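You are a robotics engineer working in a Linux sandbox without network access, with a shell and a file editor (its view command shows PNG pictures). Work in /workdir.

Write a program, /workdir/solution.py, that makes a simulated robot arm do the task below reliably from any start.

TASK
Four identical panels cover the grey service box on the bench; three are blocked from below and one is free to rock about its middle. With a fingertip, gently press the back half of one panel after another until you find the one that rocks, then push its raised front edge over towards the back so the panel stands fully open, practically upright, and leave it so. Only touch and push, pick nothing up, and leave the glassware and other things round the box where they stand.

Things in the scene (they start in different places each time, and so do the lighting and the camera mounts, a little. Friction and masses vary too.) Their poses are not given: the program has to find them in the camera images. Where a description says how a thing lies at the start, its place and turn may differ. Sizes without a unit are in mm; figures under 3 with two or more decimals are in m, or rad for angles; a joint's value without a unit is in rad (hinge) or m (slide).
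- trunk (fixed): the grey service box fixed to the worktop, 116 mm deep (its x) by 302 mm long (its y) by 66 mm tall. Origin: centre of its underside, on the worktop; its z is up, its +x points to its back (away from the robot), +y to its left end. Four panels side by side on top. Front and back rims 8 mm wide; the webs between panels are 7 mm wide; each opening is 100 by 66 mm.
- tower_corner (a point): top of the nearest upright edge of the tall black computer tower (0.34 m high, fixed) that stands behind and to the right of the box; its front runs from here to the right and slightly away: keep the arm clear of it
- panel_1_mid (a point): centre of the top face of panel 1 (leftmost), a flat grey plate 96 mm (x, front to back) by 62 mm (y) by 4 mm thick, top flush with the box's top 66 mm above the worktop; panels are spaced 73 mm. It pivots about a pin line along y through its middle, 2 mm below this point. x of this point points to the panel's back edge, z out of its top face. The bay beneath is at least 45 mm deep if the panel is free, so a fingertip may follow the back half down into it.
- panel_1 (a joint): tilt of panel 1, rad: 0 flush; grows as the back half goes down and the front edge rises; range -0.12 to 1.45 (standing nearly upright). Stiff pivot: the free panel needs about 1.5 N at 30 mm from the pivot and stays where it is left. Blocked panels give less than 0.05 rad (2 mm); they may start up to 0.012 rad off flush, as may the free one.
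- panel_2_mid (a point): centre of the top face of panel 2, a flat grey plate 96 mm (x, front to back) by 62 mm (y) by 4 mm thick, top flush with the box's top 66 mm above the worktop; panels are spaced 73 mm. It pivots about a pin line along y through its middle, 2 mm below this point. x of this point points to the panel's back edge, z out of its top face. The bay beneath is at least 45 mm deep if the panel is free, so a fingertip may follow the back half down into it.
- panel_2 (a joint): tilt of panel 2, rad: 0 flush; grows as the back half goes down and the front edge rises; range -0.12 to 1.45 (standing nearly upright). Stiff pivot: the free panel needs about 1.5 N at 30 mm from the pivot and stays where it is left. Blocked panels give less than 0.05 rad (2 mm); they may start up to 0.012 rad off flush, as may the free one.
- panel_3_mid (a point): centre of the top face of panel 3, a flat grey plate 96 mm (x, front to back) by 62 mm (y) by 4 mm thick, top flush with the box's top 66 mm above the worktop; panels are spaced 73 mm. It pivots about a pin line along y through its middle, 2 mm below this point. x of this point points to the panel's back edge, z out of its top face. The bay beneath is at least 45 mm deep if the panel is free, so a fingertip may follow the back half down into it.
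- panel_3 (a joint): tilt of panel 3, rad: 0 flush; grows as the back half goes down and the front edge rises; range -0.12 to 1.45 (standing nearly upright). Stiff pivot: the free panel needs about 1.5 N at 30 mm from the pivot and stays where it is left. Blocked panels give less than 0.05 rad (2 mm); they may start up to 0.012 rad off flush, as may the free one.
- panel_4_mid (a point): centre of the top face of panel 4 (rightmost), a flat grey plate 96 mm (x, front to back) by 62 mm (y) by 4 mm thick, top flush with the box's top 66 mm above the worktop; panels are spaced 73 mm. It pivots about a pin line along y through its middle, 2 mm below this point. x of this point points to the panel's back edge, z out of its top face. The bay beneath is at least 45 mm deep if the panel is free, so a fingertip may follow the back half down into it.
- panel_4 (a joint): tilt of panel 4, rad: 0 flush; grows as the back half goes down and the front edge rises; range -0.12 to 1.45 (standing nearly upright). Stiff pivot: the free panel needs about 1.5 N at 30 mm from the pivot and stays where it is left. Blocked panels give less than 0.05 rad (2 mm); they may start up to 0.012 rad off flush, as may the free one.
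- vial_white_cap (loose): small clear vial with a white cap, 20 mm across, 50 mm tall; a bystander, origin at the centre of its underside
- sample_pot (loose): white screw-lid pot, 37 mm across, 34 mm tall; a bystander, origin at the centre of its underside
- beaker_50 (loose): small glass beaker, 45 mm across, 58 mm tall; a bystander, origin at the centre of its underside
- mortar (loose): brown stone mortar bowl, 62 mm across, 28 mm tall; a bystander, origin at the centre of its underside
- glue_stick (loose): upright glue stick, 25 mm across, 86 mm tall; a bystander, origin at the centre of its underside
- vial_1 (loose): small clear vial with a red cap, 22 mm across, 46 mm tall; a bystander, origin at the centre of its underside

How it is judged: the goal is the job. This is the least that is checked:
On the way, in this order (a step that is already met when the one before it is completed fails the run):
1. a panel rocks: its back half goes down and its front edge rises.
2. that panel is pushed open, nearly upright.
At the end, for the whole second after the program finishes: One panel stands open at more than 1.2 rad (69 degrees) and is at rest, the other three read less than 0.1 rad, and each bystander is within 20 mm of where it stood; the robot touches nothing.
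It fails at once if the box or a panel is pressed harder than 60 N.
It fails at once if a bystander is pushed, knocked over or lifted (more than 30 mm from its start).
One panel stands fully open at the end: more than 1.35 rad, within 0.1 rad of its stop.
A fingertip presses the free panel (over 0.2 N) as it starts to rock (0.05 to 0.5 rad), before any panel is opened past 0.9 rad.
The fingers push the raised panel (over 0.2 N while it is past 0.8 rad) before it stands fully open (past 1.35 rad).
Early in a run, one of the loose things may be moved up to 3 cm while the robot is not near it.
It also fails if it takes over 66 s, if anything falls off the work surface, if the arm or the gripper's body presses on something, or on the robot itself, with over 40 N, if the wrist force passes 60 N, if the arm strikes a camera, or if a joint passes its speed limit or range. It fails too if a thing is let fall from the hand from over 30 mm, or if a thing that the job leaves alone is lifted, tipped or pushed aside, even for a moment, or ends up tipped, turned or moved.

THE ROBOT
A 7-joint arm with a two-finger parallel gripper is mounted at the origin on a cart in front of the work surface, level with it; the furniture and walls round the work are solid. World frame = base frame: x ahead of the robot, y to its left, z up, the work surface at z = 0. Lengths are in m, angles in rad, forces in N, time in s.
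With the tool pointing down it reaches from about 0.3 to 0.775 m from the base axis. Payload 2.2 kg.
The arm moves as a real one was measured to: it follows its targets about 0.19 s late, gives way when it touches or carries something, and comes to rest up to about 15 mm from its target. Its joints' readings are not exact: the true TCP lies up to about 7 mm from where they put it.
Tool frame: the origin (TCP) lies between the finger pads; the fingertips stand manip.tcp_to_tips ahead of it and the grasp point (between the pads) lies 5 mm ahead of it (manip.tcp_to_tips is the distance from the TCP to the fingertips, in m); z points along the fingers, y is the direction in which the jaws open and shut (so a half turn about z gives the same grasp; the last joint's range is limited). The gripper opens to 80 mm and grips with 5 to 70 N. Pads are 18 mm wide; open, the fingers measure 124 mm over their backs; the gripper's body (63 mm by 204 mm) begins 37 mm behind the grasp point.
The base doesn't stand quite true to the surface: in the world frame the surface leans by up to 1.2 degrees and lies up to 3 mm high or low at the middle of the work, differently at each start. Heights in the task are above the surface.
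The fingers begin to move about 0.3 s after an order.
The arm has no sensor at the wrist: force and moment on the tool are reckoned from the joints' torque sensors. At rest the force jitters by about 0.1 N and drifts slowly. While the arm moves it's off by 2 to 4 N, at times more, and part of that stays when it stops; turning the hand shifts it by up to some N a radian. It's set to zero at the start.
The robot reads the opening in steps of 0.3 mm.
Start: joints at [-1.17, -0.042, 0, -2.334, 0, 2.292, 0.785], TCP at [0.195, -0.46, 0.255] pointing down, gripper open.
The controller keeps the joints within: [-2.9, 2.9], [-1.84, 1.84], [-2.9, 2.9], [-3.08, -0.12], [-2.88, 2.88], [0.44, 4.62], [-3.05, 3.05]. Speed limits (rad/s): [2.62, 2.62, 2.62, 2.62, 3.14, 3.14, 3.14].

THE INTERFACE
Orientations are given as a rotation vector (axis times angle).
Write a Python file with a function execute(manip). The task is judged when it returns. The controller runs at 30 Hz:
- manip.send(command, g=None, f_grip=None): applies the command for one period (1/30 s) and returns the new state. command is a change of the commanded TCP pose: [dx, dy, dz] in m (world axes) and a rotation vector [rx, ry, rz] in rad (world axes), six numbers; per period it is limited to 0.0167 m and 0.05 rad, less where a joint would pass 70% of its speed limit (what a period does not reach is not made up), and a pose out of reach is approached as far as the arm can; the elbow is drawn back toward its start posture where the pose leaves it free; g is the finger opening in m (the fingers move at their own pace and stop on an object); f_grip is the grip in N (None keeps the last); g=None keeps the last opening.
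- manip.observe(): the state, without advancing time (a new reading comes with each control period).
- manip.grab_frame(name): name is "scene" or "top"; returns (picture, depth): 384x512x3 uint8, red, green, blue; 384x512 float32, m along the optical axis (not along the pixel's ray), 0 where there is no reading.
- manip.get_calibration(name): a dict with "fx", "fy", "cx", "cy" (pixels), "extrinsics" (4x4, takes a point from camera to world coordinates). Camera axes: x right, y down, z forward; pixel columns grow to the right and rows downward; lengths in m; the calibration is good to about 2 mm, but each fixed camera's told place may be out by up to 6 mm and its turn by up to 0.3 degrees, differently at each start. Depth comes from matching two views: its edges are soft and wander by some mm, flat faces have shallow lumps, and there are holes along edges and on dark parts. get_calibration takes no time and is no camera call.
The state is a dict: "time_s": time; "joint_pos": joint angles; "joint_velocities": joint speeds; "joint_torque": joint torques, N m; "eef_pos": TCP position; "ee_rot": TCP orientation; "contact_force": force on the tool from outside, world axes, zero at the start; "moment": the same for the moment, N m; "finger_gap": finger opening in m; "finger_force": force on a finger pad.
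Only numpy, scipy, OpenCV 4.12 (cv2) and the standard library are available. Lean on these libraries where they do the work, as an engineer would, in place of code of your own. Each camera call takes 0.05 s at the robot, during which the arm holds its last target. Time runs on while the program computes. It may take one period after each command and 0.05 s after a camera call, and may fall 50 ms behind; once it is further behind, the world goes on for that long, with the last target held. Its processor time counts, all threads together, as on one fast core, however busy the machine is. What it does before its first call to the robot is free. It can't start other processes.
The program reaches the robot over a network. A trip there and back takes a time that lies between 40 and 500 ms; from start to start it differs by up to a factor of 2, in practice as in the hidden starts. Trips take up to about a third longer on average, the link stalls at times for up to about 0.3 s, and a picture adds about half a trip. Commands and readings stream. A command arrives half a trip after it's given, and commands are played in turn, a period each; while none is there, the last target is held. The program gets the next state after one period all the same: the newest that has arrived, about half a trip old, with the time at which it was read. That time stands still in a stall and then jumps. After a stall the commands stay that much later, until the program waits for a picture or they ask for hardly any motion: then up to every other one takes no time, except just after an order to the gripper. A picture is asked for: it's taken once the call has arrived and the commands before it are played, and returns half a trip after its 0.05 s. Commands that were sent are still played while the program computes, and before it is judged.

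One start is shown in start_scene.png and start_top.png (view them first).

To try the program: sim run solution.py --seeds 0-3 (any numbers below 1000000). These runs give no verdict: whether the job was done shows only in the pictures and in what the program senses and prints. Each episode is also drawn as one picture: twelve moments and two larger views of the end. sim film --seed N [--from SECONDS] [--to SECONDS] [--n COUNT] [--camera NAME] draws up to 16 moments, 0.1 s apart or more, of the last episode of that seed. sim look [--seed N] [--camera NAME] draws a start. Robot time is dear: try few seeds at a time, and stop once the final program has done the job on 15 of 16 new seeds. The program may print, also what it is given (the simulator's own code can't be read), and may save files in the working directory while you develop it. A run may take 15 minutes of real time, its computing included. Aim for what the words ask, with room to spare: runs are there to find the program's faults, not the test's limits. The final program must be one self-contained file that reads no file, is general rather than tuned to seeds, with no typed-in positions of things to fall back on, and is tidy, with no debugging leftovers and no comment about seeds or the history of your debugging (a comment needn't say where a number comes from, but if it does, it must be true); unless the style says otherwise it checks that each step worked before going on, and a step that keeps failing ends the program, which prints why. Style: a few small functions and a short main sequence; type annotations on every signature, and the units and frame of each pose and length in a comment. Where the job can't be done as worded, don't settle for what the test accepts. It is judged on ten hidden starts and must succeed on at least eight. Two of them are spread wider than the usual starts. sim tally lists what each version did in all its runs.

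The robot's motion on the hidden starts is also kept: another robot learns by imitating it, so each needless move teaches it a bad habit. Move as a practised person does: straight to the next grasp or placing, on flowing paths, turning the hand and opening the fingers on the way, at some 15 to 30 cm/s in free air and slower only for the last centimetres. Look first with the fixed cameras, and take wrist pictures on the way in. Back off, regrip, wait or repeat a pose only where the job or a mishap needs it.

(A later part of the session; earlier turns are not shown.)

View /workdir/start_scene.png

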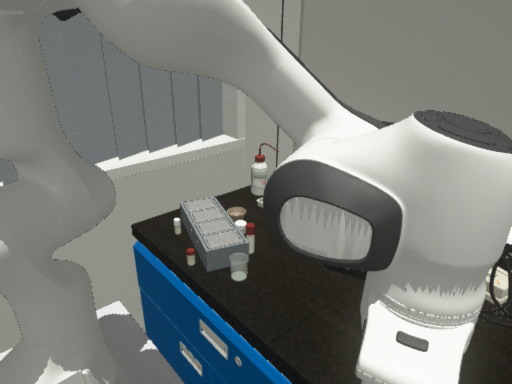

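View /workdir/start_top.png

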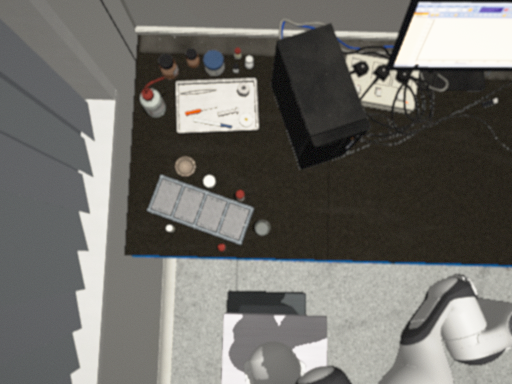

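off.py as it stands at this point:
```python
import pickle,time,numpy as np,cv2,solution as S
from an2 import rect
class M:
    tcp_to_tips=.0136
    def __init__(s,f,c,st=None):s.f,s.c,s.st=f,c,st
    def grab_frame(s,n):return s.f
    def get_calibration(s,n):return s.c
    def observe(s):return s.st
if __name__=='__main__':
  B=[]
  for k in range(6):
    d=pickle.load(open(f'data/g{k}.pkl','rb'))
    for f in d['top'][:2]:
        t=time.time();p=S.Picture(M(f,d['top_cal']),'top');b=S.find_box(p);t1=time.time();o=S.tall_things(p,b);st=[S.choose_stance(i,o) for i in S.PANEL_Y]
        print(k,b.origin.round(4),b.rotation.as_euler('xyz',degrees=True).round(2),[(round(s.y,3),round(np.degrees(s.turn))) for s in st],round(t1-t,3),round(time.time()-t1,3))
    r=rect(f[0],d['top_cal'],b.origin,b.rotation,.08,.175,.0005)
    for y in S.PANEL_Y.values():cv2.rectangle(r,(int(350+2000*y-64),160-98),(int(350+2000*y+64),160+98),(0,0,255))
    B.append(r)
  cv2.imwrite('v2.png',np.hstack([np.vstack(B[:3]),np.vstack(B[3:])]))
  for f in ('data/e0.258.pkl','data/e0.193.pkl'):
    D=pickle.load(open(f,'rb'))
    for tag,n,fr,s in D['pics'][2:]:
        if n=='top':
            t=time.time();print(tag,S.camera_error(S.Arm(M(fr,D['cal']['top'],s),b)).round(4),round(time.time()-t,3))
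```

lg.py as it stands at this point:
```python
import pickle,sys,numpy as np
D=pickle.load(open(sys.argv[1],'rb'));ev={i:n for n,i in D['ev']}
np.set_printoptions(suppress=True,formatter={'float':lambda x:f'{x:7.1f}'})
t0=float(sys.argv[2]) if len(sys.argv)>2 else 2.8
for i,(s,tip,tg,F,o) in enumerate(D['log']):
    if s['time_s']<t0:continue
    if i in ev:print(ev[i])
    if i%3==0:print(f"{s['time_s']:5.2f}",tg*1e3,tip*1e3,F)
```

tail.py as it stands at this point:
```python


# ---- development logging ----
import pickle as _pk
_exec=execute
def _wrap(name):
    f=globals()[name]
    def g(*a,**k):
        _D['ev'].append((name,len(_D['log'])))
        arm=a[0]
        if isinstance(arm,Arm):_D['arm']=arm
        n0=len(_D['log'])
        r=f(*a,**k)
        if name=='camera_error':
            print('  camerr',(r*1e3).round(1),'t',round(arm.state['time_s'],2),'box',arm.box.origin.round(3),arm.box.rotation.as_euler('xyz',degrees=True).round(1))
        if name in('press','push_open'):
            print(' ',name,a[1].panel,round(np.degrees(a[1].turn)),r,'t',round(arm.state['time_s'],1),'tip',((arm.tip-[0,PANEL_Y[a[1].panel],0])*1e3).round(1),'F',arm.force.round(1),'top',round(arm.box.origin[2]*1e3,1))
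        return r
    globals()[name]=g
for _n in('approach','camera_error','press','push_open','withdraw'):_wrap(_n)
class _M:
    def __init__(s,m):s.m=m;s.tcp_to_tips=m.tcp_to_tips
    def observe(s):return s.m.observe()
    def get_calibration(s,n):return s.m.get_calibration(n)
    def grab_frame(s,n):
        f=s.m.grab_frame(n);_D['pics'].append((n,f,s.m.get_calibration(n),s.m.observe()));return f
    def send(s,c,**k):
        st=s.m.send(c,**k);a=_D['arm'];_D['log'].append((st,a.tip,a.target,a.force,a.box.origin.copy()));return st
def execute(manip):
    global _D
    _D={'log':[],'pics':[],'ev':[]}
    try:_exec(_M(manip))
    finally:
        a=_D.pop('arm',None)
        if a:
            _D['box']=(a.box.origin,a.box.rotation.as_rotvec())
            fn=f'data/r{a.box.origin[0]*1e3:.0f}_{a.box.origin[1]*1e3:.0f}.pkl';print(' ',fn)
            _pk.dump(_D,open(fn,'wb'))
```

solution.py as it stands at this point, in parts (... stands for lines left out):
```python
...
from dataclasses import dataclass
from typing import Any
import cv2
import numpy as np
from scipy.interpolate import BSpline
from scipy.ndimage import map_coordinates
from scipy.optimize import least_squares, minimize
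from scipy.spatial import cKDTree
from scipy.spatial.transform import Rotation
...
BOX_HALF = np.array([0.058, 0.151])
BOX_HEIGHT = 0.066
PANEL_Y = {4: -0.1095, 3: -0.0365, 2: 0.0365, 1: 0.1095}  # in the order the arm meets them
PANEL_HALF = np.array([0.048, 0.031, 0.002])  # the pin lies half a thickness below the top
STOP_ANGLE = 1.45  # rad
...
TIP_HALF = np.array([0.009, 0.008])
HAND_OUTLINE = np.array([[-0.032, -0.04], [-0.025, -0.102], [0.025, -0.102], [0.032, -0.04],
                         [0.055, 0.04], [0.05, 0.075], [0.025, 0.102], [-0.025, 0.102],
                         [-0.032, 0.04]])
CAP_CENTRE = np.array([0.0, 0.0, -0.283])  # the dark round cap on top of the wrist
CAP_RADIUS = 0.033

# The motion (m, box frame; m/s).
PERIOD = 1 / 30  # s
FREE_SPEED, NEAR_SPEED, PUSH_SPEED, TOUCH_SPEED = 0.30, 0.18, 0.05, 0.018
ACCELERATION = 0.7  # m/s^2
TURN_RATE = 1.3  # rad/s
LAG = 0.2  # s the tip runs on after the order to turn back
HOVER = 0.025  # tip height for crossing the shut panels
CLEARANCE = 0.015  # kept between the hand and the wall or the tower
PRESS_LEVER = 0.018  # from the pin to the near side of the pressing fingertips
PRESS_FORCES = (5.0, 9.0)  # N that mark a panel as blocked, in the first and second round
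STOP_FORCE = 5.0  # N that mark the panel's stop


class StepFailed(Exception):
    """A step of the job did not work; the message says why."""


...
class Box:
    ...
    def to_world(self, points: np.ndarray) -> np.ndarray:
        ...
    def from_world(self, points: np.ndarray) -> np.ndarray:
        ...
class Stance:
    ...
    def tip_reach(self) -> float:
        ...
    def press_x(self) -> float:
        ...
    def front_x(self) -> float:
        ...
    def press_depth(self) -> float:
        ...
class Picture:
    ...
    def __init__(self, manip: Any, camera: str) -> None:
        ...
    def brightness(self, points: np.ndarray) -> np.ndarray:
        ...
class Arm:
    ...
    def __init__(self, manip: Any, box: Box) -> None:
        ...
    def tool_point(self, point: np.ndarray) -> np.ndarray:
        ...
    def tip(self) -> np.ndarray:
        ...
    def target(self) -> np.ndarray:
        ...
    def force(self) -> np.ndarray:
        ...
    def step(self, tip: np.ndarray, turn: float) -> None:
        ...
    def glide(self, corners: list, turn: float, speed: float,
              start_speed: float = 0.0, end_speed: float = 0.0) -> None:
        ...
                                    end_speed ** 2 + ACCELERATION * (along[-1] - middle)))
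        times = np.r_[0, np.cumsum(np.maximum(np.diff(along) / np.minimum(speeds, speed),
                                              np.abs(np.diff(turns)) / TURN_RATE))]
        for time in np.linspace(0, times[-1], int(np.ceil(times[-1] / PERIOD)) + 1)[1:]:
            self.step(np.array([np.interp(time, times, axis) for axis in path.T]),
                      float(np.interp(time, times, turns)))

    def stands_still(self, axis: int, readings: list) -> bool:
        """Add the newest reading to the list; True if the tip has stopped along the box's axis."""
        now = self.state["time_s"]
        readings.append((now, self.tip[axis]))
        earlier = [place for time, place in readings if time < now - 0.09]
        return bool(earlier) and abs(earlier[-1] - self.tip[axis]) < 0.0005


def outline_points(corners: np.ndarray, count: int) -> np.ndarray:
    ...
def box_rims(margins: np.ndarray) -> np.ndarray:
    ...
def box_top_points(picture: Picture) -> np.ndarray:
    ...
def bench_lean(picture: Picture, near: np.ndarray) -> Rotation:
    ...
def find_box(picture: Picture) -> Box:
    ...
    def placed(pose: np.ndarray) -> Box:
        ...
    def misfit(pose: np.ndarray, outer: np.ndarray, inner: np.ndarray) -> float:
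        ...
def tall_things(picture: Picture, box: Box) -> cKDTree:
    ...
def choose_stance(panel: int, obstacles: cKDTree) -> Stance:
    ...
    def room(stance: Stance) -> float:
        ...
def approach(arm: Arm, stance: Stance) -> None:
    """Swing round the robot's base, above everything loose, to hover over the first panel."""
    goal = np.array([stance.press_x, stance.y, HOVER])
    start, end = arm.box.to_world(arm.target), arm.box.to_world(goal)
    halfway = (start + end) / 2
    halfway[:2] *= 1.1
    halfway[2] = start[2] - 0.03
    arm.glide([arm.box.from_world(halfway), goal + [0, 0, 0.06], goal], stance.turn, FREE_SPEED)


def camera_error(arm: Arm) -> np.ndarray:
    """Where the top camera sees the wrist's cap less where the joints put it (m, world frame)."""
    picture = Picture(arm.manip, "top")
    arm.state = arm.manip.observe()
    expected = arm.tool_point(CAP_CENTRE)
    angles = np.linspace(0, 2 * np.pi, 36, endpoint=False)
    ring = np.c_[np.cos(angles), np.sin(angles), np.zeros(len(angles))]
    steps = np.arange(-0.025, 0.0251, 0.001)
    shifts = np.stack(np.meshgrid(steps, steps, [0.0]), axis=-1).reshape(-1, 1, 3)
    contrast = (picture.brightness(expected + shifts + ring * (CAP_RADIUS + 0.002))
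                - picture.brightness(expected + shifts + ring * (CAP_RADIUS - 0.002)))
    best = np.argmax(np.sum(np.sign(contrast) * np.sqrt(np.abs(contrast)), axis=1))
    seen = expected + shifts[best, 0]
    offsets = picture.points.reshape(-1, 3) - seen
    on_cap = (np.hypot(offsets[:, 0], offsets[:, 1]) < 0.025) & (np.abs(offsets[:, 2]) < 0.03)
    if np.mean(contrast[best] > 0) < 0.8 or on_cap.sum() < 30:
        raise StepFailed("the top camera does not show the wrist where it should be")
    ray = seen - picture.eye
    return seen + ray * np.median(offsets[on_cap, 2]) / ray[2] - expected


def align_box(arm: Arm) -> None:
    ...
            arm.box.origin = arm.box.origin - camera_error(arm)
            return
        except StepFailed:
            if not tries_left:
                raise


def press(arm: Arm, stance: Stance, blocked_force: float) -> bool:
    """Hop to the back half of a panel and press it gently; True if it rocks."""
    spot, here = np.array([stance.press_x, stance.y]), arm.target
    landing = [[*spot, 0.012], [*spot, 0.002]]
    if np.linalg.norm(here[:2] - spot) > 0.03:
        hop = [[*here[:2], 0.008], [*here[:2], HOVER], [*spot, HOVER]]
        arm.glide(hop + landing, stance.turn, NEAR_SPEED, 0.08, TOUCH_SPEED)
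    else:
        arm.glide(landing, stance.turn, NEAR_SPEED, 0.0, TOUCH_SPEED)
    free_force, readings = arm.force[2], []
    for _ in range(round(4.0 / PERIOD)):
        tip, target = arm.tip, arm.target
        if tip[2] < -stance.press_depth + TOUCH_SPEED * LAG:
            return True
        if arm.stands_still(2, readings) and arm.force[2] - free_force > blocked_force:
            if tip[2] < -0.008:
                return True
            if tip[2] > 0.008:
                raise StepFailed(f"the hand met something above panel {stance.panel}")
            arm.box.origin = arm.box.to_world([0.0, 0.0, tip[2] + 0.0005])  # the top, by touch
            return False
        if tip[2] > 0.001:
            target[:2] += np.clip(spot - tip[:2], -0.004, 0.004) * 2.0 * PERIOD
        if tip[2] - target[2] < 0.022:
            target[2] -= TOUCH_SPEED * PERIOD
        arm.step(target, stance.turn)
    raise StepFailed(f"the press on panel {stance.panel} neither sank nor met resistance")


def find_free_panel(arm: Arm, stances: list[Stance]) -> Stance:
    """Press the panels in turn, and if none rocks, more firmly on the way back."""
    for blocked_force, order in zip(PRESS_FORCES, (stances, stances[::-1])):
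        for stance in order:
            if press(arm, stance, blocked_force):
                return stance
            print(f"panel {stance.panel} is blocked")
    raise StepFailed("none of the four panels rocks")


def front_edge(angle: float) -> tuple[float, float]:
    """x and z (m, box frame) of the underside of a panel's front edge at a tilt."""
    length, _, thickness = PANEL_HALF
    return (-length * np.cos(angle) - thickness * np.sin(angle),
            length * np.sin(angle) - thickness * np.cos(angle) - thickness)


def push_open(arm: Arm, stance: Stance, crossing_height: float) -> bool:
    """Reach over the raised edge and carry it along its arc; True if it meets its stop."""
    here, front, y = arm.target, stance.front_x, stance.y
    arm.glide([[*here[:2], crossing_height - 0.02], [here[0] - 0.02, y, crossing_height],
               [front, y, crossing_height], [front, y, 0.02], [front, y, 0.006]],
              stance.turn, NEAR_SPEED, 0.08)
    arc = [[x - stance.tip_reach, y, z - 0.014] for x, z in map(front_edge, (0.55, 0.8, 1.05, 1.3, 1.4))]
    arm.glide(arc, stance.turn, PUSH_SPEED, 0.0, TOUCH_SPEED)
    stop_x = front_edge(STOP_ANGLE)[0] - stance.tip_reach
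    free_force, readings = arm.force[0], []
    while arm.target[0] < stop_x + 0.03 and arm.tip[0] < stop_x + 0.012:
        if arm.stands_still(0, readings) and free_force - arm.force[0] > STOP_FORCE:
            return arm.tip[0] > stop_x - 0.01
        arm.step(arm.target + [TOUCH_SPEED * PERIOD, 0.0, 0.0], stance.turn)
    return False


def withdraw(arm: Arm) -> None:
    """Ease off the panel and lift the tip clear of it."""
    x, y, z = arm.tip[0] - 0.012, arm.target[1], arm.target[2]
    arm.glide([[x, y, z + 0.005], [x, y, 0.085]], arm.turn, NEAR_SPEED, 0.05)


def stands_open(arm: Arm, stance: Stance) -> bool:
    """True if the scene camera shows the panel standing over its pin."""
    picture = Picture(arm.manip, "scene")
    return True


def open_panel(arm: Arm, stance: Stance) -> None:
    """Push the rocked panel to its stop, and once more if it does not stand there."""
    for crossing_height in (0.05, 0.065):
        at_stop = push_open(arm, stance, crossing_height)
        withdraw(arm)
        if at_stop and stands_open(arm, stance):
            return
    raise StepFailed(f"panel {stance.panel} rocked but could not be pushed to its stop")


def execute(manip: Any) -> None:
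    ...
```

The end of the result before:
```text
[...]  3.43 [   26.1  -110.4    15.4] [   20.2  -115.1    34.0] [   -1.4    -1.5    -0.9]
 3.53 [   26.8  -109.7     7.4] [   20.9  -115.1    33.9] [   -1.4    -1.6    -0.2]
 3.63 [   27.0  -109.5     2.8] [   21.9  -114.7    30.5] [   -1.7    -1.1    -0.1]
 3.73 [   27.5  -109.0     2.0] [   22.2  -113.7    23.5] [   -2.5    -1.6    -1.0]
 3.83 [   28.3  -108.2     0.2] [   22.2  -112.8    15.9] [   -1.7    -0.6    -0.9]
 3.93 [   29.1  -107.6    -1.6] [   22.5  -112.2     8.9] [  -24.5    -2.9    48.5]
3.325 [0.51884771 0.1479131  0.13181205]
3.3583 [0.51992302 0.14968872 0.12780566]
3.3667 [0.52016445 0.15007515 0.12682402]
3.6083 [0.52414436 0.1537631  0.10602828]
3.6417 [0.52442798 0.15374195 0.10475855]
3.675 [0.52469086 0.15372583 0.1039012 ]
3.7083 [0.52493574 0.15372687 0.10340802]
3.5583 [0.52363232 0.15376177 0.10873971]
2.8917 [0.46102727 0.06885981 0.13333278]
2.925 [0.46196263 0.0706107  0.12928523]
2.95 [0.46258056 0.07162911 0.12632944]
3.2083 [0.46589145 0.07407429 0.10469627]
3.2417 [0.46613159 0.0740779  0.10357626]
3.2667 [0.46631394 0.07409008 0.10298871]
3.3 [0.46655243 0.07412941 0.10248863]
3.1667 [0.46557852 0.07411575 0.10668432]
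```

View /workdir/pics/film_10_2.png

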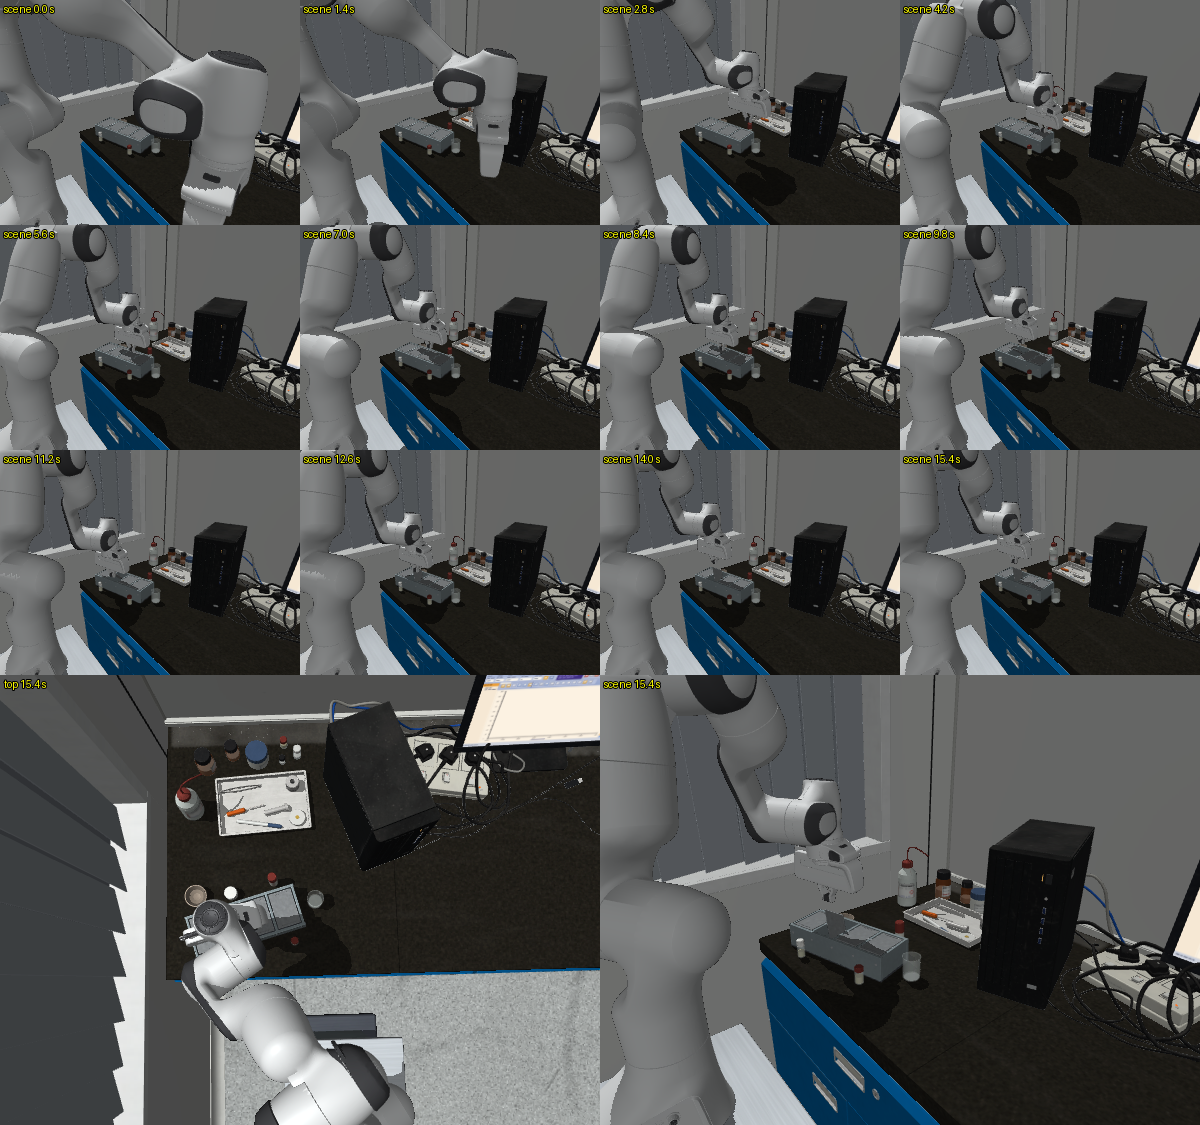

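```bash
cd /workdir; cat > fin.py <<'E'
import pickle,sys,numpy as np,cv2,solution as S
from off import M
from scipy.spatial.transform import Rotation as Rot
rows=[]
for f in sys.argv[1:]:
    D=pickle.load(open(f,'rb'));b=S.Box(D['box'][0],Rot.from_rotvec(D['box'][1]))
    n,fr,c,s=D['pics'][-1]
    if n!='scene':continue
    p=S.Picture(M(fr,c),n);q=b.from_world(p.points.reshape(-1,3));q=q[np.isfinite(q[:,0])]
    ty=D['log'][-1][2][1];y=min(S.PANEL_Y.values(),key=lambda v:abs(v-ty))
    V=np.zeros((360,400,3),'u1')
    for m,col in (((abs(q[:,1]-y)>.05)&(abs(q[:,1])<.14),(90,90,90)),(abs(q[:,1]-y)<.04,(0,255,255))):
        w=q[m&(abs(q[:,0])<.099)&(q[:,2]>-.069)&(q[:,2]<.109)]
        for a in w:cv2.circle(V,(int(200+2000*a[0]),int(220-2000*a[2])),1,col,-1)
    cv2.line(V,(200,224),(int(200-2000*.0058),224-95),(0,0,255));cv2.rectangle(V,(84,220),(316,352),(255,0,0))
    loc=(b.to_world(np.array([0,y,.02]))-p.eye)@p.axes;u,v=(loc[:2]/loc[2]*p.focal+p.centre).astype(int)
    cv2.putText(V,f,(5,15),0,.5,(255,255,255))
    rows.append(np.vstack([V,cv2.resize(fr[0][v-30:v+30,u-40:u+40,::-1],(400,300),interpolation=cv2.INTER_CUBIC)]))
while len(rows)%4 and len(rows)>4:rows.append(0*rows[0])
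cv2.imwrite('v0.png',np.vstack([np.hstack(rows[i:i+4]) for i in range(0,len(rows),4)]))
E
python3 - <<'E'
s=open('solution.py').read()
def rep(a,b):
    global s
    assert s.count(a)==1,a
    s=s.replace(a,b)
def between(a,b,new):
    global s
    i=s.index(a);j=s.index(b,i);s=s[:i]+new+s[j:]
rep('''LAG = 0.2  # s the tip runs on after the order to turn back
''','''RUN_ON = 0.004  # a pressing tip goes this much deeper after the order to turn back
SHORTFALL = 0.004  # a descending tip lands this much nearer the base than its target
PICTURE_AGE = 0.06  # s by which a picture is older than the state that comes with it
''')
rep('STOP_FORCE = 5.0','STOP_FORCE = 4.0')
rep('''    picture = Picture(arm.manip, "top")
    arm.state = arm.manip.observe()
    expected = arm.tool_point(CAP_CENTRE)
''','''    earlier_time, earlier = arm.state["time_s"], arm.tool_point(CAP_CENTRE)
    picture = Picture(arm.manip, "top")
    arm.state = arm.manip.observe()
    later = arm.tool_point(CAP_CENTRE)
    expected = later + (earlier - later) * PICTURE_AGE / max(arm.state["time_s"] - earlier_time, PICTURE_AGE)
''')
rep('''    def stands_still(''','''    def unload(self, axis: int) -> None:
        """Take the load off the tip at once: bring its target back to it along the box's axis."""
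        target = self.target
        target[axis] += np.clip(self.tip[axis] - target[axis], -0.014, 0.014)
        self.step(target, self.turn)

    def stands_still(''')
between('def press(','def find_free_panel','''def reach_back_half(arm: Arm, stance: Stance) -> None:
    """Bring the tip down to just above a panel's back half, hopping over if it is elsewhere."""
    spot, here = np.array([stance.press_x, stance.y]), arm.target
    outward = spot - arm.box.from_world(np.zeros(3))[:2]
    aim = spot + SHORTFALL * outward / np.linalg.norm(outward)
    if np.linalg.norm(here[:2] - spot) > 0.03:
        arm.glide([[*here[:2], 0.012], [*here[:2], HOVER], [*aim, HOVER], [*aim, 0.012], [*aim, 0.002]],
                  stance.turn, NEAR_SPEED, 0.1, TOUCH_SPEED)
    else:
        arm.glide([[*aim, 0.015], [*aim, 0.005]], stance.turn, PUSH_SPEED, PUSH_SPEED, TOUCH_SPEED)


def press(arm: Arm, stance: Stance, blocked_force: float) -> bool:
    """Press gently down on the back half of a panel; True if it rocks."""
    spot = np.array([stance.press_x, stance.y])
    free_forces, readings = [arm.force[2]], []
    for _ in range(round(5.0 / PERIOD)):
        tip, target = arm.tip, arm.target
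        load = arm.force[2] - np.median(free_forces)
        still, sunk = arm.stands_still(2, readings), tip[2] < -0.007
        if tip[2] < RUN_ON - stance.press_depth or (still and sunk and load > blocked_force):
            arm.unload(2)
            return True
        if still and load > blocked_force:
            arm.unload(2)
            if tip[2] > 0.01:
                raise StepFailed(f"the hand met something above panel {stance.panel}")
            arm.box.origin = arm.box.to_world([0.0, 0.0, tip[2] + 0.001])  # the top, by touch
            return False
        if tip[2] > 0.002 and load < 2.0:
            free_forces.append(arm.force[2])
            target[:2] += np.clip(spot - tip[:2], -0.003, 0.003) * 1.5 * PERIOD
        speed = TOUCH_SPEED * (0.6 if load > 2.0 and tip[2] > -0.003 else 1.0)
        target[2] = max(target[2] - speed * PERIOD, -stance.press_depth - 0.014)
        arm.step(target, stance.turn)
    if arm.tip[2] < -0.007:
        return True
    raise StepFailed(f"the press on panel {stance.panel} neither sank nor met resistance")


''')
rep('''            if press(arm, stance, blocked_force):''','''            reach_back_half(arm, stance)
            if press(arm, stance, blocked_force):''')
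between('def push_open','def stands_open','''def reach_front_edge(arm: Arm, stance: Stance, crossing_height: float) -> None:
    """Lift the tip over the raised edge at the given height (m, box frame) and down before it."""
    x, y, front = arm.tip[0], stance.y, stance.front_x
    arm.glide([[x - 0.005, y, crossing_height - 0.035], [x - 0.025, y, crossing_height],
               [front - 0.004, y, crossing_height], [front - 0.004, y, 0.02], [front, y, PUSH_LOW]],
              stance.turn, NEAR_SPEED, 0.1, 0.03)


def push_open(arm: Arm, stance: Stance) -> bool:
    """Push the raised edge back along its arc; True if the panel meets its stop.

    The tip rises faster than the edge does, so that friction lifts the edge and cannot jam it.
    """
    rocked = np.arctan2(stance.press_depth, PRESS_LEVER)
    xs, zs = front_edge(np.linspace(rocked, 1.3, 5))
    heights = np.interp(zs, zs[[0, -1]], [PUSH_LOW, PUSH_HIGH])
    arc = [[x - stance.tip_reach + 0.002, stance.y, z] for x, z in zip(xs, heights)]
    free_force, readings = arm.force[0], []
    arm.glide(arc, stance.turn, PUSH_SPEED, 0.03, TOUCH_SPEED)
    stop_x = front_edge(STOP_ANGLE)[0] - stance.tip_reach
    while arm.target[0] < stop_x + 0.025 and arm.tip[0] < stop_x + 0.012:
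        pushing = arm.stands_still(0, readings) and free_force - arm.force[0] > STOP_FORCE
        if pushing and arm.tip[0] > stop_x - 0.006 and arm.target[0] - arm.tip[0] > 0.008:
            return True
        arm.step(arm.target + [TOUCH_SPEED * PERIOD, 0.0, 0.0], stance.turn)
    return False


def withdraw(arm: Arm) -> None:
    """Ease off the panel and lift the tip clear of it."""
    arm.unload(0)
    x, y, z = arm.target
    arm.glide([[x - 0.018, y, z + 0.005], [x - 0.022, y, 0.085]], arm.turn, NEAR_SPEED, 0.1)


''')
rep('''def front_edge(angle: float) -> tuple[float, float]:''','''def front_edge(angle: np.ndarray | float) -> tuple[np.ndarray, np.ndarray]:''')
rep('''(0.05, 0.065):
        at_stop = push_open(arm, stance, crossing_height)''','''(0.056, 0.07):
        reach_front_edge(arm, stance, crossing_height)
        at_stop = push_open(arm, stance)''')
rep('''CLEARANCE =''','''PUSH_LOW, PUSH_HIGH = 0.006, 0.030  # tip heights at the start and the end of the push
CLEARANCE =''')
open('solution.py','w').write(s)
E
rm data/r465*; cat solution.py tail.py > dev.py; sim run dev.py --seeds 3-5; python3 fin.py data/r*.pkl
```

View /workdir/v0.png

```text
seed 3: ran (12.57 s)
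  peaks (forces smoothed over 0.04 s; joint_speed as a share of its limit): {'wrist_N': 11.82, 'joint_speed': 0.25}
  printed:
      camerr [-1.8 -2.  -1.4] t 3.08 box [0.461 0.188 0.062] [ 0.2 -1.2 -8.3]
      press 4 0 False t 4.4 tip [28.2 -0.4 -1. ] F [-6.9 -1.9  9.4] top 64.7
    panel 4 is blocked
      press 3 0 True t 7.1 tip [ 28.6  -2.  -11.9] F [-1.7 -1.3  3.8] top 64.7
      push_open 3 0 True t 10.3 tip [-13.5  -1.2  31.2] F [-5.8 -0.7 -0.6] top 64.7
    panel 3 stands open
      data/r463_190.pkl
seed 4: ran (15.12 s, 0.05 s of it while the program computed)
  peaks (forces smoothed over 0.04 s; joint_speed as a share of its limit): {'wrist_N': 12.97, 'joint_speed': 0.22}
  printed:
      camerr [-7.9  4.5 -7.2] t 3.3 box [0.496 0.143 0.058] [-0.1  0.5  0.3]
      press 4 0 False t 4.5 tip [27.5 -1.1 -1. ] F [-0.8 -1.  10.1] top 71.5
    panel 4 is blocked
      press 3 0 False t 6.3 tip [26.1 -2.  -1. ] F [ 1.6 -1.7  7. ] top 71.6
    panel 3 is blocked
      press 2 0 True t 9.1 tip [ 27.3  -1.5 -12.3] F [ 4.8 -1.3  3.8] top 71.6
      push_open 2 0 True t 12.7 tip [-14.3  -0.8  32.2] F [-0.4  0.2  1.9] top 71.6
    panel 2 stands open
      data/r504_139.pkl
seed 5: ran (11.82 s, 0.07 s of it while the program computed)
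  peaks (forces smoothed over 0.04 s; joint_speed as a share of its limit): {'wrist_N': 7.55, 'joint_speed': 0.24}
  printed:
      camerr [-2.6  2.6 -8.6] t 3.56 box [0.451 0.271 0.059] [ 1.3 -0.3 10.9]
      press 4 0 True t 6.0 tip [ 29.7  -0.7 -12. ] F [-0.8 -3.5  4.1] top 67.4
      push_open 4 0 True t 9.5 tip [-13.9  -1.7  31.5] F [-6.9 -3.   3.1] top 67.4
    panel 4 stands open
      data/r454_269.pkl
seed 3 drawn, picture: /workdir/pics/film_13_3.png
seed 4 drawn, picture: /workdir/pics/film_13_4.png
seed 5 drawn, picture: /workdir/pics/film_13_5.png
3 run
```

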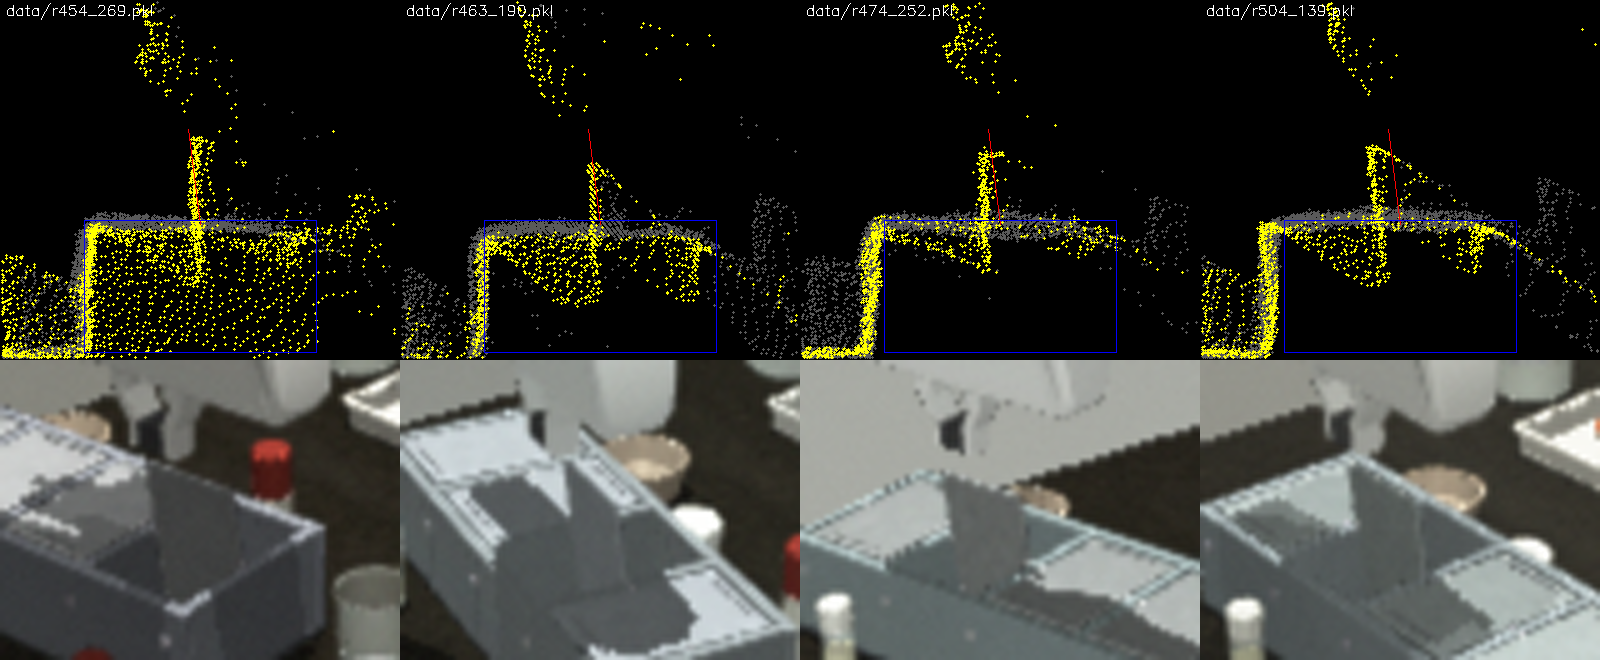

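```bash
cd /workdir; python3 lg.py data/r454_269.pkl 3.4; python3 lg.py data/r504_139.pkl 3.2
```

```text
camera_error
 3.62 [   26.3  -107.2    15.8] [   19.3  -107.8    20.6] [   -2.2    -3.4    -0.6]
 3.68 [   29.5  -108.4    12.7] [   20.0  -107.9    18.2] [   -2.0    -3.6    -0.1]
 3.83 [   30.8  -108.9     8.2] [   21.0  -108.1    18.1] [   -2.8    -3.8    -0.3]
press
 3.92 [   31.0  -109.0     5.0] [   23.2  -109.1    18.6] [   -2.9    -3.5     0.0]
 4.02 [   31.4  -109.0     3.2] [   24.7  -109.9    18.1] [   -3.2    -3.5     0.6]
 4.12 [   31.7  -108.9     1.4] [   25.9  -110.7    15.9] [   -2.6    -3.8     0.9]
 4.22 [   31.8  -108.7    -0.4] [   26.4  -111.0    12.2] [   -2.6    -3.8     0.9]
 4.33 [   31.9  -108.5    -2.2] [   26.7  -111.1     8.8] [   -2.4    -4.0     0.6]
 4.42 [   31.9  -108.2    -4.0] [   27.1  -111.1     6.1] [   -2.2    -3.7     1.4]
 4.51 [   31.9  -108.0    -5.8] [   27.5  -111.0     4.3] [   -1.8    -3.2     1.7]
 4.62 [   31.8  -107.9    -7.4] [   27.7  -111.0     2.6] [   -2.4    -4.2     3.9]
 4.72 [   31.8  -107.9    -8.4] [   27.8  -111.0     2.2] [   -2.5    -3.8     4.6]
 4.83 [   31.8  -107.9    -9.5] [   27.8  -111.0     1.8] [   -2.4    -4.4     4.5]
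 4.92 [   31.8  -107.9   -10.6] [   27.8  -110.9     1.1] [   -2.8    -4.0     4.6]
 5.03 [   31.8  -107.9   -11.7] [   27.8  -111.0     0.1] [   -2.9    -4.1     4.8]
 5.12 [   31.8  -107.9   -12.8] [   27.8  -111.0    -0.7] [   -2.5    -3.6     5.0]
 5.22 [   31.8  -107.9   -13.8] [   27.7  -111.0    -1.8] [   -2.6    -3.5     5.4]
 5.33 [   31.8  -107.9   -14.9] [   27.8  -110.9    -2.7] [   -2.4    -3.6     5.1]
 5.42 [   31.8  -107.9   -16.2] [   28.0  -110.9    -3.6] [   -1.7    -3.5     4.8]
 5.52 [   31.8  -107.9   -18.0] [   28.3  -110.8    -4.5] [   -1.6    -4.1     4.4]
 5.62 [   31.8  -107.9   -19.8] [   28.6  -110.7    -5.5] [   -1.5    -4.4     4.3]
 5.72 [   31.8  -107.9   -21.6] [   28.8  -110.6    -6.6] [   -1.3    -4.5     4.2]
 5.83 [   31.8  -107.9   -23.4] [   29.1  -110.5    -7.9] [   -1.2    -4.7     4.6]
 5.92 [   31.8  -107.9   -25.2] [   29.4  -110.3    -9.6] [   -1.1    -4.3     4.5]
 6.02 [   31.8  -107.9   -27.0] [   29.7  -110.2   -11.6] [   -0.6    -3.9     4.3]
 6.12 [   30.1  -108.2    -5.2] [   29.9  -110.1   -13.5] [   -0.3    -3.8     3.6]
 6.22 [   25.8  -108.9    11.1] [   30.1  -110.0   -15.5] [   -0.7    -3.9     3.7]
 6.33 [   20.0  -109.4    27.7] [   30.4  -109.8   -16.3] [   -1.0    -3.9     0.9]
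 6.42 [   11.4  -109.5    43.1] [   32.2  -109.5   -13.2] [   -1.8    -3.0    -1.1]
 6.50 [   -3.4  -109.5    52.3] [   34.4  -109.6    -5.7] [   -0.2    -2.7    -1.3]
 6.62 [  -20.7  -109.5    55.6] [   34.3  -110.5     9.0] [   -0.8    -3.4    -1.1]
 6.72 [  -38.3  -109.5    55.7] [   30.2  -111.3    25.4] [    0.0    -4.2    -0.0]
 6.82 [  -55.5  -109.5    51.9] [   20.6  -111.3    39.5] [    0.5    -4.0     0.1]
 6.92 [  -65.0  -109.5    39.1] [    4.9  -110.8    47.7] [   -0.9    -2.9     0.5]
 7.03 [  -64.5  -109.5    25.5] [  -15.3  -110.4    50.1] [   -0.9    -2.3    -0.4]
 7.12 [  -63.1  -109.5    15.3] [  -35.4  -110.2    48.4] [   -1.6    -3.7     1.0]
 7.22 [  -61.7  -109.5     8.6] [  -50.9  -110.1    42.1] [   -2.2    -3.6     1.1]
push_open
 7.32 [  -59.7  -109.5     6.0] [  -59.6  -110.1    33.9] [   -2.9    -4.0    -0.1]
 7.42 [  -54.8  -109.5     6.2] [  -63.7  -110.3    24.7] [   -2.2    -3.9    -0.3]
 7.53 [  -50.0  -109.5     6.7] [  -64.3  -110.8    17.1] [   -1.4    -2.8     0.4]
 7.62 [  -45.3  -109.5     8.0] [  -64.4  -111.4    11.3] [   -2.3    -3.2    -0.2]
 7.72 [  -41.9  -109.5    11.3] [  -61.9  -111.5     9.2] [   -2.9    -3.2    -0.4]
 7.83 [  -39.1  -109.5    15.3] [  -56.0  -111.3     9.6] [   -3.4    -2.9    -0.2]
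 7.92 [  -36.0  -109.5    19.0] [  -50.0  -111.0    11.0] [   -3.1    -3.0    -0.8]
 8.01 [  -32.5  -109.5    22.5] [  -45.0  -110.8    12.7] [   -2.8    -2.8    -0.9]
 8.10 [  -28.7  -109.5    25.5] [  -41.1  -110.7    14.9] [   -2.6    -2.8    -0.3]
 8.10 [  -24.7  -109.5    28.2] [  -40.3  -110.7    15.4] [   -3.6    -2.4    -0.3]
 8.32 [  -21.8  -109.5    30.0] [  -36.9  -110.7    18.1] [   -6.8    -2.8     2.1]
 8.42 [  -20.0  -109.5    30.0] [  -33.5  -110.8    20.7] [   -4.7    -3.3     1.4]
 8.53 [  -18.2  -109.5    30.0] [  -29.7  -110.8    23.3] [   -3.1    -2.5    -0.7]
 8.62 [  -16.4  -109.5    30.0] [  -25.8  -110.9    26.0] [   -2.5    -2.3    -0.9]
 8.72 [  -14.6  -109.5    30.0] [  -23.1  -111.0    27.8] [   -2.4    -2.9    -0.7]
 8.82 [  -12.8  -109.5    30.0] [  -21.0  -111.0    29.2] [   -3.2    -2.9    -0.6]
 8.93 [  -11.0  -109.5    30.0] [  -19.7  -111.1    30.1] [   -3.2    -3.3    -0.4]
 9.03 [   -9.2  -109.5    30.0] [  -18.6  -111.1    30.7] [   -3.3    -3.2    -0.6]
 9.12 [   -7.4  -109.5    30.0] [  -16.8  -111.1    31.0] [   -3.4    -2.7    -0.1]
 9.20 [   -5.6  -109.5    30.0] [  -15.1  -111.2    31.4] [   -2.9    -2.8     0.7]
 9.28 [   -3.8  -109.5    30.0] [  -14.0  -111.2    31.5] [   -5.5    -2.7     2.6]
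 9.43 [   -2.0  -109.5    30.0] [  -14.0  -111.2    31.5] [   -5.5    -2.7     2.6]
withdraw
 9.53 [   -0.2  -109.5    30.0] [  -13.9  -111.2    31.5] [   -6.9    -3.0     3.1]
 9.61 [  -20.8  -109.5    34.0] [  -13.9  -111.3    31.6] [   -7.9    -3.0     3.1]
 9.71 [  -29.0  -109.5    47.8] [  -13.9  -111.3    31.6] [   -8.4    -3.1     3.5]
 9.82 [  -32.8  -109.5    61.5] [  -13.9  -111.3    31.6] [   -8.2    -3.0     4.0]
 9.93 [  -34.6  -109.5    72.2] [  -14.6  -111.1    31.2] [   -2.1    -3.0     1.5]
10.02 [  -35.5  -109.5    79.7] [  -15.6  -110.8    31.9] [   -0.8    -3.3    -0.2]
10.12 [  -35.9  -109.5    84.0] [  -17.8  -110.4    38.3] [   -0.6    -3.2    -1.4]
camera_error
 3.37 [   20.6  -105.5    17.4] [   13.6  -105.2    21.3] [    5.0    -0.7     1.5]
 3.45 [   24.9  -107.1    15.6] [   14.4  -105.3    19.4] [    5.4    -0.9     1.3]
 3.55 [   28.5  -108.4    12.7] [   15.1  -105.3    19.8] [    5.2    -0.6     1.2]
 3.66 [   30.6  -109.2     8.4] [   17.0  -106.1    20.6] [    5.5     0.2     0.8]
press
 3.77 [   31.0  -109.3     5.0] [   19.7  -107.4    20.7] [    4.5     0.1     1.0]
 3.88 [   31.4  -109.5     3.2] [   22.6  -108.9    19.2] [    4.0     0.5     1.7]
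 3.97 [   31.9  -109.6     1.4] [   24.5  -110.0    16.3] [    4.7     0.2     1.2]
 3.97 [   32.2  -109.5    -0.4] [   25.1  -110.2    14.9] [    4.4     0.2     1.2]
 3.97 [   32.5  -109.4    -2.2] [   25.1  -110.2    14.9] [    4.4     0.2     1.2]
 4.27 [   32.7  -109.2    -4.0] [   26.9  -110.6     5.9] [    3.5    -0.9     3.0]
 4.37 [   32.7  -109.2    -5.3] [   27.2  -110.6     5.7] [    4.6    -1.0     1.5]
 4.47 [   32.7  -109.1    -6.9] [   27.4  -110.6     5.6] [    1.9    -1.1     5.5]
 4.58 [   32.7  -109.1     2.7] [   27.5  -110.6    -1.0] [   -0.9    -1.0    10.1]
 4.67 [   32.7  -109.1    18.3] [   27.5  -110.6    -1.1] [   -1.0    -1.0    11.3]
 4.75 [   32.3   -93.3    24.2] [   27.5  -110.6    -1.1] [   -1.2    -1.2    11.8]
 4.87 [   31.9   -75.4    25.0] [   27.5  -110.6    -1.1] [   -1.5    -1.2    12.9]
 4.97 [   31.5   -57.7    24.7] [   28.1  -110.4    -0.5] [    4.4    -0.6     0.6]
 5.07 [   31.1   -42.7    22.9] [   31.6  -109.6     2.8] [    4.0    -0.4    -1.1]
 5.17 [   30.9   -35.8    15.6] [   35.8  -105.9    10.6] [    3.9    -1.4    -1.3]
 5.28 [   30.9   -35.8     7.5] [   37.3   -94.5    17.2] [    4.6    -2.6     0.1]
 5.37 [   30.9   -35.8     2.8] [   37.1   -79.9    20.5] [    4.6    -1.9     0.7]
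press
 5.46 [   30.6   -35.5     0.8] [   35.6   -60.2    21.7] [    4.4    -0.2     0.8]
 5.53 [   30.2   -35.0    -1.0] [   33.7   -46.7    21.8] [    4.9    -0.6     1.0]
 5.67 [   29.7   -34.8    -2.8] [   29.6   -33.1    18.2] [    4.5     0.6     0.4]
 5.78 [   29.5   -35.3    -4.6] [   27.3   -33.5    12.6] [    4.6     0.1     0.6]
 5.87 [   29.5   -35.6    -6.4] [   26.3   -36.4     7.7] [    4.4    -0.0     0.3]
 5.97 [   29.6   -35.4    -8.2] [   26.2   -38.9     3.9] [    3.8    -0.1     0.7]
 6.07 [   29.7   -35.0   -10.0] [   26.3   -39.2     1.9] [    4.5     0.1     0.4]
 6.16 [   29.7   -35.0   -11.8] [   26.1   -38.8     0.3] [    4.3    -0.1     0.3]
 6.24 [   29.7   -35.0   -13.6] [   26.1   -38.5    -0.7] [    4.0    -0.7     2.3]
 6.38 [   29.7   -35.0    -1.0] [   26.1   -38.5    -1.0] [    1.6    -1.7     7.0]
 6.47 [   29.7   -35.0    12.4] [   26.1   -38.5    -1.1] [   -0.3    -2.5    10.2]
 6.55 [   29.9   -25.3    23.5] [   26.1   -38.5    -1.1] [   -0.7    -2.5    11.2]
 6.63 [   30.1    -7.5    24.9] [   26.0   -38.5    -1.1] [   -0.9    -2.3    12.2]
 6.77 [   30.4    10.3    24.9] [   26.3   -38.4    -0.8] [    4.5    -1.2     1.0]
 6.88 [   30.6    26.4    23.7] [   28.2   -37.2     1.0] [    4.3    -0.8    -0.4]
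 6.97 [   30.8    37.7    19.0] [   32.3   -34.3     7.8] [    4.7    -2.6    -0.4]
 7.07 [   30.8    37.7     9.8] [   34.4   -26.5    14.9] [    4.2    -2.9    -0.0]
 7.17 [   30.8    37.7     4.0] [   35.0    -9.8    20.9] [    5.4    -2.3     0.5]
press
 7.28 [   30.7    37.9     1.4] [   33.8     7.5    23.6] [    5.4    -1.0     0.3]
 7.37 [   30.2    38.3    -0.4] [   31.4    26.3    25.1] [    5.3     0.5     0.9]
 7.47 [   29.8    38.8    -2.2] [   28.6    36.9    22.1] [    4.5     0.0     0.7]
 7.54 [   29.6    38.5    -4.0] [   26.8    39.3    17.3] [    3.5     0.2     0.1]
 7.67 [   29.7    38.2    -5.8] [   25.8    36.8     8.9] [    3.9     0.1    -0.4]
 7.77 [   29.9    38.3    -7.6] [   26.1    34.5     4.7] [    4.5    -0.2    -0.8]
 7.88 [   30.0    38.7    -9.4] [   26.5    33.6     1.9] [    5.4    -0.0    -0.7]
 7.97 [   30.0    38.7   -11.2] [   26.5    33.8     0.7] [    5.3     0.2    -0.5]
 8.07 [   30.0    38.7   -13.0] [   26.4    34.3    -0.7] [    5.0    -0.5     1.3]
 8.16 [   30.0    38.7   -14.8] [   26.4    34.3    -1.0] [    4.5    -0.1     1.7]
 8.26 [   30.0    38.7   -16.6] [   26.4    34.3    -1.1] [    4.6     0.1     2.0]
 8.37 [   30.0    38.7   -18.2] [   26.4    34.3    -1.8] [    4.4     0.4     2.7]
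 8.47 [   30.0    38.7   -19.2] [   26.5    34.3    -3.0] [    4.4     0.4     3.0]
 8.57 [   30.0    38.7   -20.8] [   26.5    34.3    -4.1] [    4.4    -0.0     3.1]
 8.68 [   30.0    38.7   -22.6] [   26.4    34.3    -5.7] [    4.5    -0.9     3.5]
 8.76 [   30.0    38.7   -24.4] [   26.2    34.4    -7.2] [    4.1    -1.0     3.2]
 8.85 [   30.0    38.7   -26.2] [   26.3    34.5    -8.4] [    4.1    -1.4     3.5]
 8.96 [   30.0    38.7   -28.0] [   26.6    34.6    -9.5] [    4.2    -1.5     3.7]
 9.07 [   30.0    38.7   -29.0] [   26.9    34.8   -10.9] [    4.4    -1.1     3.5]
 9.18 [   29.2    38.4   -11.4] [   27.4    35.0   -12.8] [    4.9    -1.3     3.9]
 9.27 [   25.6    37.6     3.4] [   27.7    35.2   -14.7] [    4.9    -0.8     4.1]
 9.37 [   20.4    36.9    20.2] [   28.0    35.4   -16.5] [    4.7    -1.1     3.8]
 9.47 [   13.4    36.5    36.4] [   28.2    35.5   -18.5] [    4.4    -0.7     3.5]
 9.57 [    1.5    36.5    49.1] [   29.0    35.9   -18.2] [    3.8    -1.1     0.5]
 9.67 [  -15.1    36.5    54.8] [   31.0    37.0   -13.7] [    5.4    -1.5    -0.8]
 9.77 [  -32.7    36.5    56.0] [   32.6    37.8    -5.6] [    4.9    -1.1    -2.4]
 9.88 [  -50.1    36.5    54.0] [   31.8    38.3    11.8] [    5.9    -0.8    -0.9]
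 9.97 [  -63.8    36.5    44.2] [   27.5    38.6    27.4] [    5.3    -0.4     0.3]
10.06 [  -64.8    36.5    29.6] [   18.5    39.0    40.5] [    5.0    -0.6     0.4]
10.16 [  -63.6    36.5    18.3] [    0.0    39.1    49.6] [    5.3    -0.3     1.4]
10.26 [  -62.2    36.5    10.5] [  -16.7    38.4    51.2] [    5.5     0.3     0.7]
push_open
10.37 [  -61.0    36.5     6.0] [  -39.2    37.5    48.3] [    3.9    -1.0     1.7]
10.47 [  -56.4    36.5     6.1] [  -52.9    36.9    40.4] [    3.4    -0.7     1.3]
10.57 [  -51.6    36.5     6.5] [  -60.6    35.6    30.7] [    3.3    -0.2     1.3]
10.67 [  -46.8    36.5     7.4] [  -63.1    34.8    22.7] [    3.7    -0.5     0.6]
10.78 [  -42.7    36.5     9.9] [  -63.4    34.3    14.6] [    3.5    -0.1     0.2]
10.87 [  -40.0    36.5    14.0] [  -63.2    33.6    10.3] [    3.3    -0.5     0.2]
10.97 [  -37.0    36.5    17.8] [  -59.8    33.2     8.5] [    3.1     0.4    -0.0]
11.07 [  -33.7    36.5    21.4] [  -54.4    33.7     9.6] [    3.4    -0.1     0.1]
11.18 [  -30.0    36.5    24.6] [  -48.7    34.4    11.3] [    3.3    -0.5     0.2]
11.28 [  -26.0    36.5    27.4] [  -43.7    35.0    13.5] [    2.6    -0.1     0.1]
11.36 [  -22.4    36.5    29.6] [  -40.3    35.4    15.8] [    1.9    -0.5    -0.0]
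11.47 [  -20.6    36.5    30.0] [  -38.1    35.4    17.7] [    0.8    -0.2     0.7]
11.57 [  -18.8    36.5    30.0] [  -35.4    35.3    19.9] [    1.1    -0.3    -0.1]
11.66 [  -17.0    36.5    30.0] [  -32.1    35.3    22.5] [    2.5     0.0    -1.5]
11.77 [  -15.2    36.5    30.0] [  -28.8    35.5    25.1] [    3.5    -0.2    -1.2]
11.83 [  -13.4    36.5    30.0] [  -25.8    35.7    27.5] [    3.6    -0.0    -0.8]
11.94 [  -11.6    36.5    30.0] [  -22.6    35.8    30.0] [    3.5    -0.3    -0.8]
12.07 [   -9.8    36.5    30.0] [  -21.2    35.8    30.7] [    3.5    -0.2    -1.1]
12.17 [   -8.0    36.5    30.0] [  -19.5    35.8    31.1] [    3.3    -0.2    -0.2]
12.28 [   -6.2    36.5    30.0] [  -18.0    35.8    31.5] [    3.3     0.2    -0.4]
12.30 [   -4.4    36.5    30.0] [  -16.7    35.8    31.7] [    3.5    -0.2    -0.1]
12.47 [   -2.6    36.5    30.0] [  -14.3    35.7    32.1] [    0.8     0.3     1.6]
12.55 [   -0.8    36.5    30.0] [  -14.3    35.7    32.2] [    1.2     0.4     1.0]
12.67 [    1.0    36.5    30.0] [  -14.3    35.7    32.2] [   -0.1     0.1     1.9]
withdraw
12.78 [  -15.7    36.5    31.4] [  -14.3    35.7    32.2] [   -0.9     0.1     2.3]
12.87 [  -25.3    36.5    42.8] [  -14.2    35.7    32.2] [   -1.8    -0.3     2.4]
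12.96 [  -30.3    36.5    57.2] [  -14.2    35.6    32.3] [   -3.3    -0.2     2.9]
13.07 [  -32.6    36.5    69.0] [  -14.2    35.6    32.3] [   -4.2    -0.4     3.3]
13.17 [  -33.7    36.5    77.6] [  -14.6    35.6    32.1] [    1.7     0.1     2.7]
13.27 [  -34.2    36.5    82.9] [  -15.0    35.7    32.6] [    4.7     0.5    -0.3]
```

```bash
cd /workdir; cat > ed.py <<'E'
s=open('solution.py').read()
def rep(a,b):
    global s
    assert s.count(a)==1,a
    s=s.replace(a,b)
def between(a,b,new):
    global s
    i=s.index(a);j=s.index(b,i);s=s[:i]+new+s[j:]
def save():
    open('solution.py','w').write(s);open('dev.py','w').write(s+open('tail.py').read())
E
python3 - <<'E'
from ed import *
rep('(5.0, 9.0)','(6.0, 10.0)')
rep('STOP_FORCE = 4.0','STOP_FORCE = 5.0')
rep('RUN_ON = 0.004','RUN_ON = 0.005')
rep('-0.283]','-0.286]')
rep(' and arm.target[0] - arm.tip[0] > 0.008','')
rep('stance.y, HOVER])','stance.y, HOVER + 0.005])')
rep('[[*aim, 0.015], [*aim, 0.005]]','[[*aim, 0.013], [*aim, 0.005]]')
between('def stands_open','def open_panel','''def seen_tilt(arm: Arm, stance: Stance) -> float | None:
    """Tilt of the raised half in the scene camera's depth; None if too little of it shows."""
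    x, y, z = arm.box.from_world(Picture(arm.manip, "scene").points.reshape(-1, 3)).T
    over_bay = (np.abs(y - PANEL_Y[stance.panel]) < PANEL_HALF[1]) & (np.abs(x + 0.02) < 0.035)
    layers = {height: x[over_bay & (np.abs(z - height) < 0.002)] for height in np.arange(0.01, 0.04, 0.004)}
    face = np.array([[height, np.percentile(xs, 25)] for height, xs in layers.items() if len(xs) >= 8])
    if len(face) < 4:
        return None
    return np.pi / 2 + np.arctan(theilslopes(face[:, 1], face[:, 0])[0])


''')
rep('''        if at_stop and stands_open(arm, stance):
''','''        tilt = seen_tilt(arm, stance)
        if at_stop and (tilt is None or tilt > 1.2):
''')
rep('import Rotation\n','import Rotation\nfrom scipy.stats import theilslopes\n')
save()
E
sed -i "s/'withdraw'):/'withdraw','seen_tilt'):/; s/^        return r$/        if name=='seen_tilt':print('  tilt',r)\n        return r/" tail.py
cat solution.py tail.py > dev.py
for t in 45 -70; do (cat dev.py; echo "choose_stance=lambda p,o:Stance(p,PANEL_Y[p],np.radians($t))") > dev$t.py; done
sim run dev45.py --seeds 5; cp data/r454_269.pkl data/t45.pkl; sim run dev-70.py --seeds 3; ls -t data | head -3
```

```text
seed 5: ran (11.17 s, 0.07 s of it while the program computed)
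  peaks (forces smoothed over 0.04 s; joint_speed as a share of its limit): {'wrist_N': 12.41, 'joint_speed': 0.24}
  printed:
      camerr [ -1.7   1.9 -13.8] t 3.68 box [0.451 0.271 0.059] [ 1.3 -0.3 10.9]
      press 4 45 True t 5.6 tip [31.  -1.1 -7.5] F [-1.5 -6.4  5.1] top 72.5
      push_open 4 45 True t 8.9 tip [-19.7  -1.5  33.2] F [-6.9 -4.8  3.2] top 72.5
      tilt 1.5757722861507713
    panel 4 stands open
      data/r453_269.pkl
seed 5 drawn, picture: /workdir/pics/film_14_5.png
1 run
seed 3: ran (12.55 s)
  peaks (forces smoothed over 0.04 s; joint_speed as a share of its limit): {'wrist_N': 11.85, 'joint_speed': 0.29}
  printed:
      camerr [-1.4 -2.1 -4.1] t 3.08 box [0.461 0.188 0.062] [ 0.2 -1.2 -8.3]
      press 4 -70 False t 4.6 tip [29.6 -0.5 -1. ] F [-5.6 -2.1  9.9] top 64.6
    panel 4 is blocked
      press 3 -70 True t 7.2 tip [30.6 -2.6 -7.9] F [-0.  -1.4  4.8] top 64.6
      push_open 3 -70 True t 10.2 tip [-21.2  -1.6  30.5] F [-4.8 -0.7 -0.2] top 64.6
      tilt 1.488973582834333
    panel 3 stands open
      data/r462_190.pkl
seed 3 drawn, picture: /workdir/pics/film_15_3.png
1 run
r462_190.pkl
t45.pkl
r453_269.pkl
```

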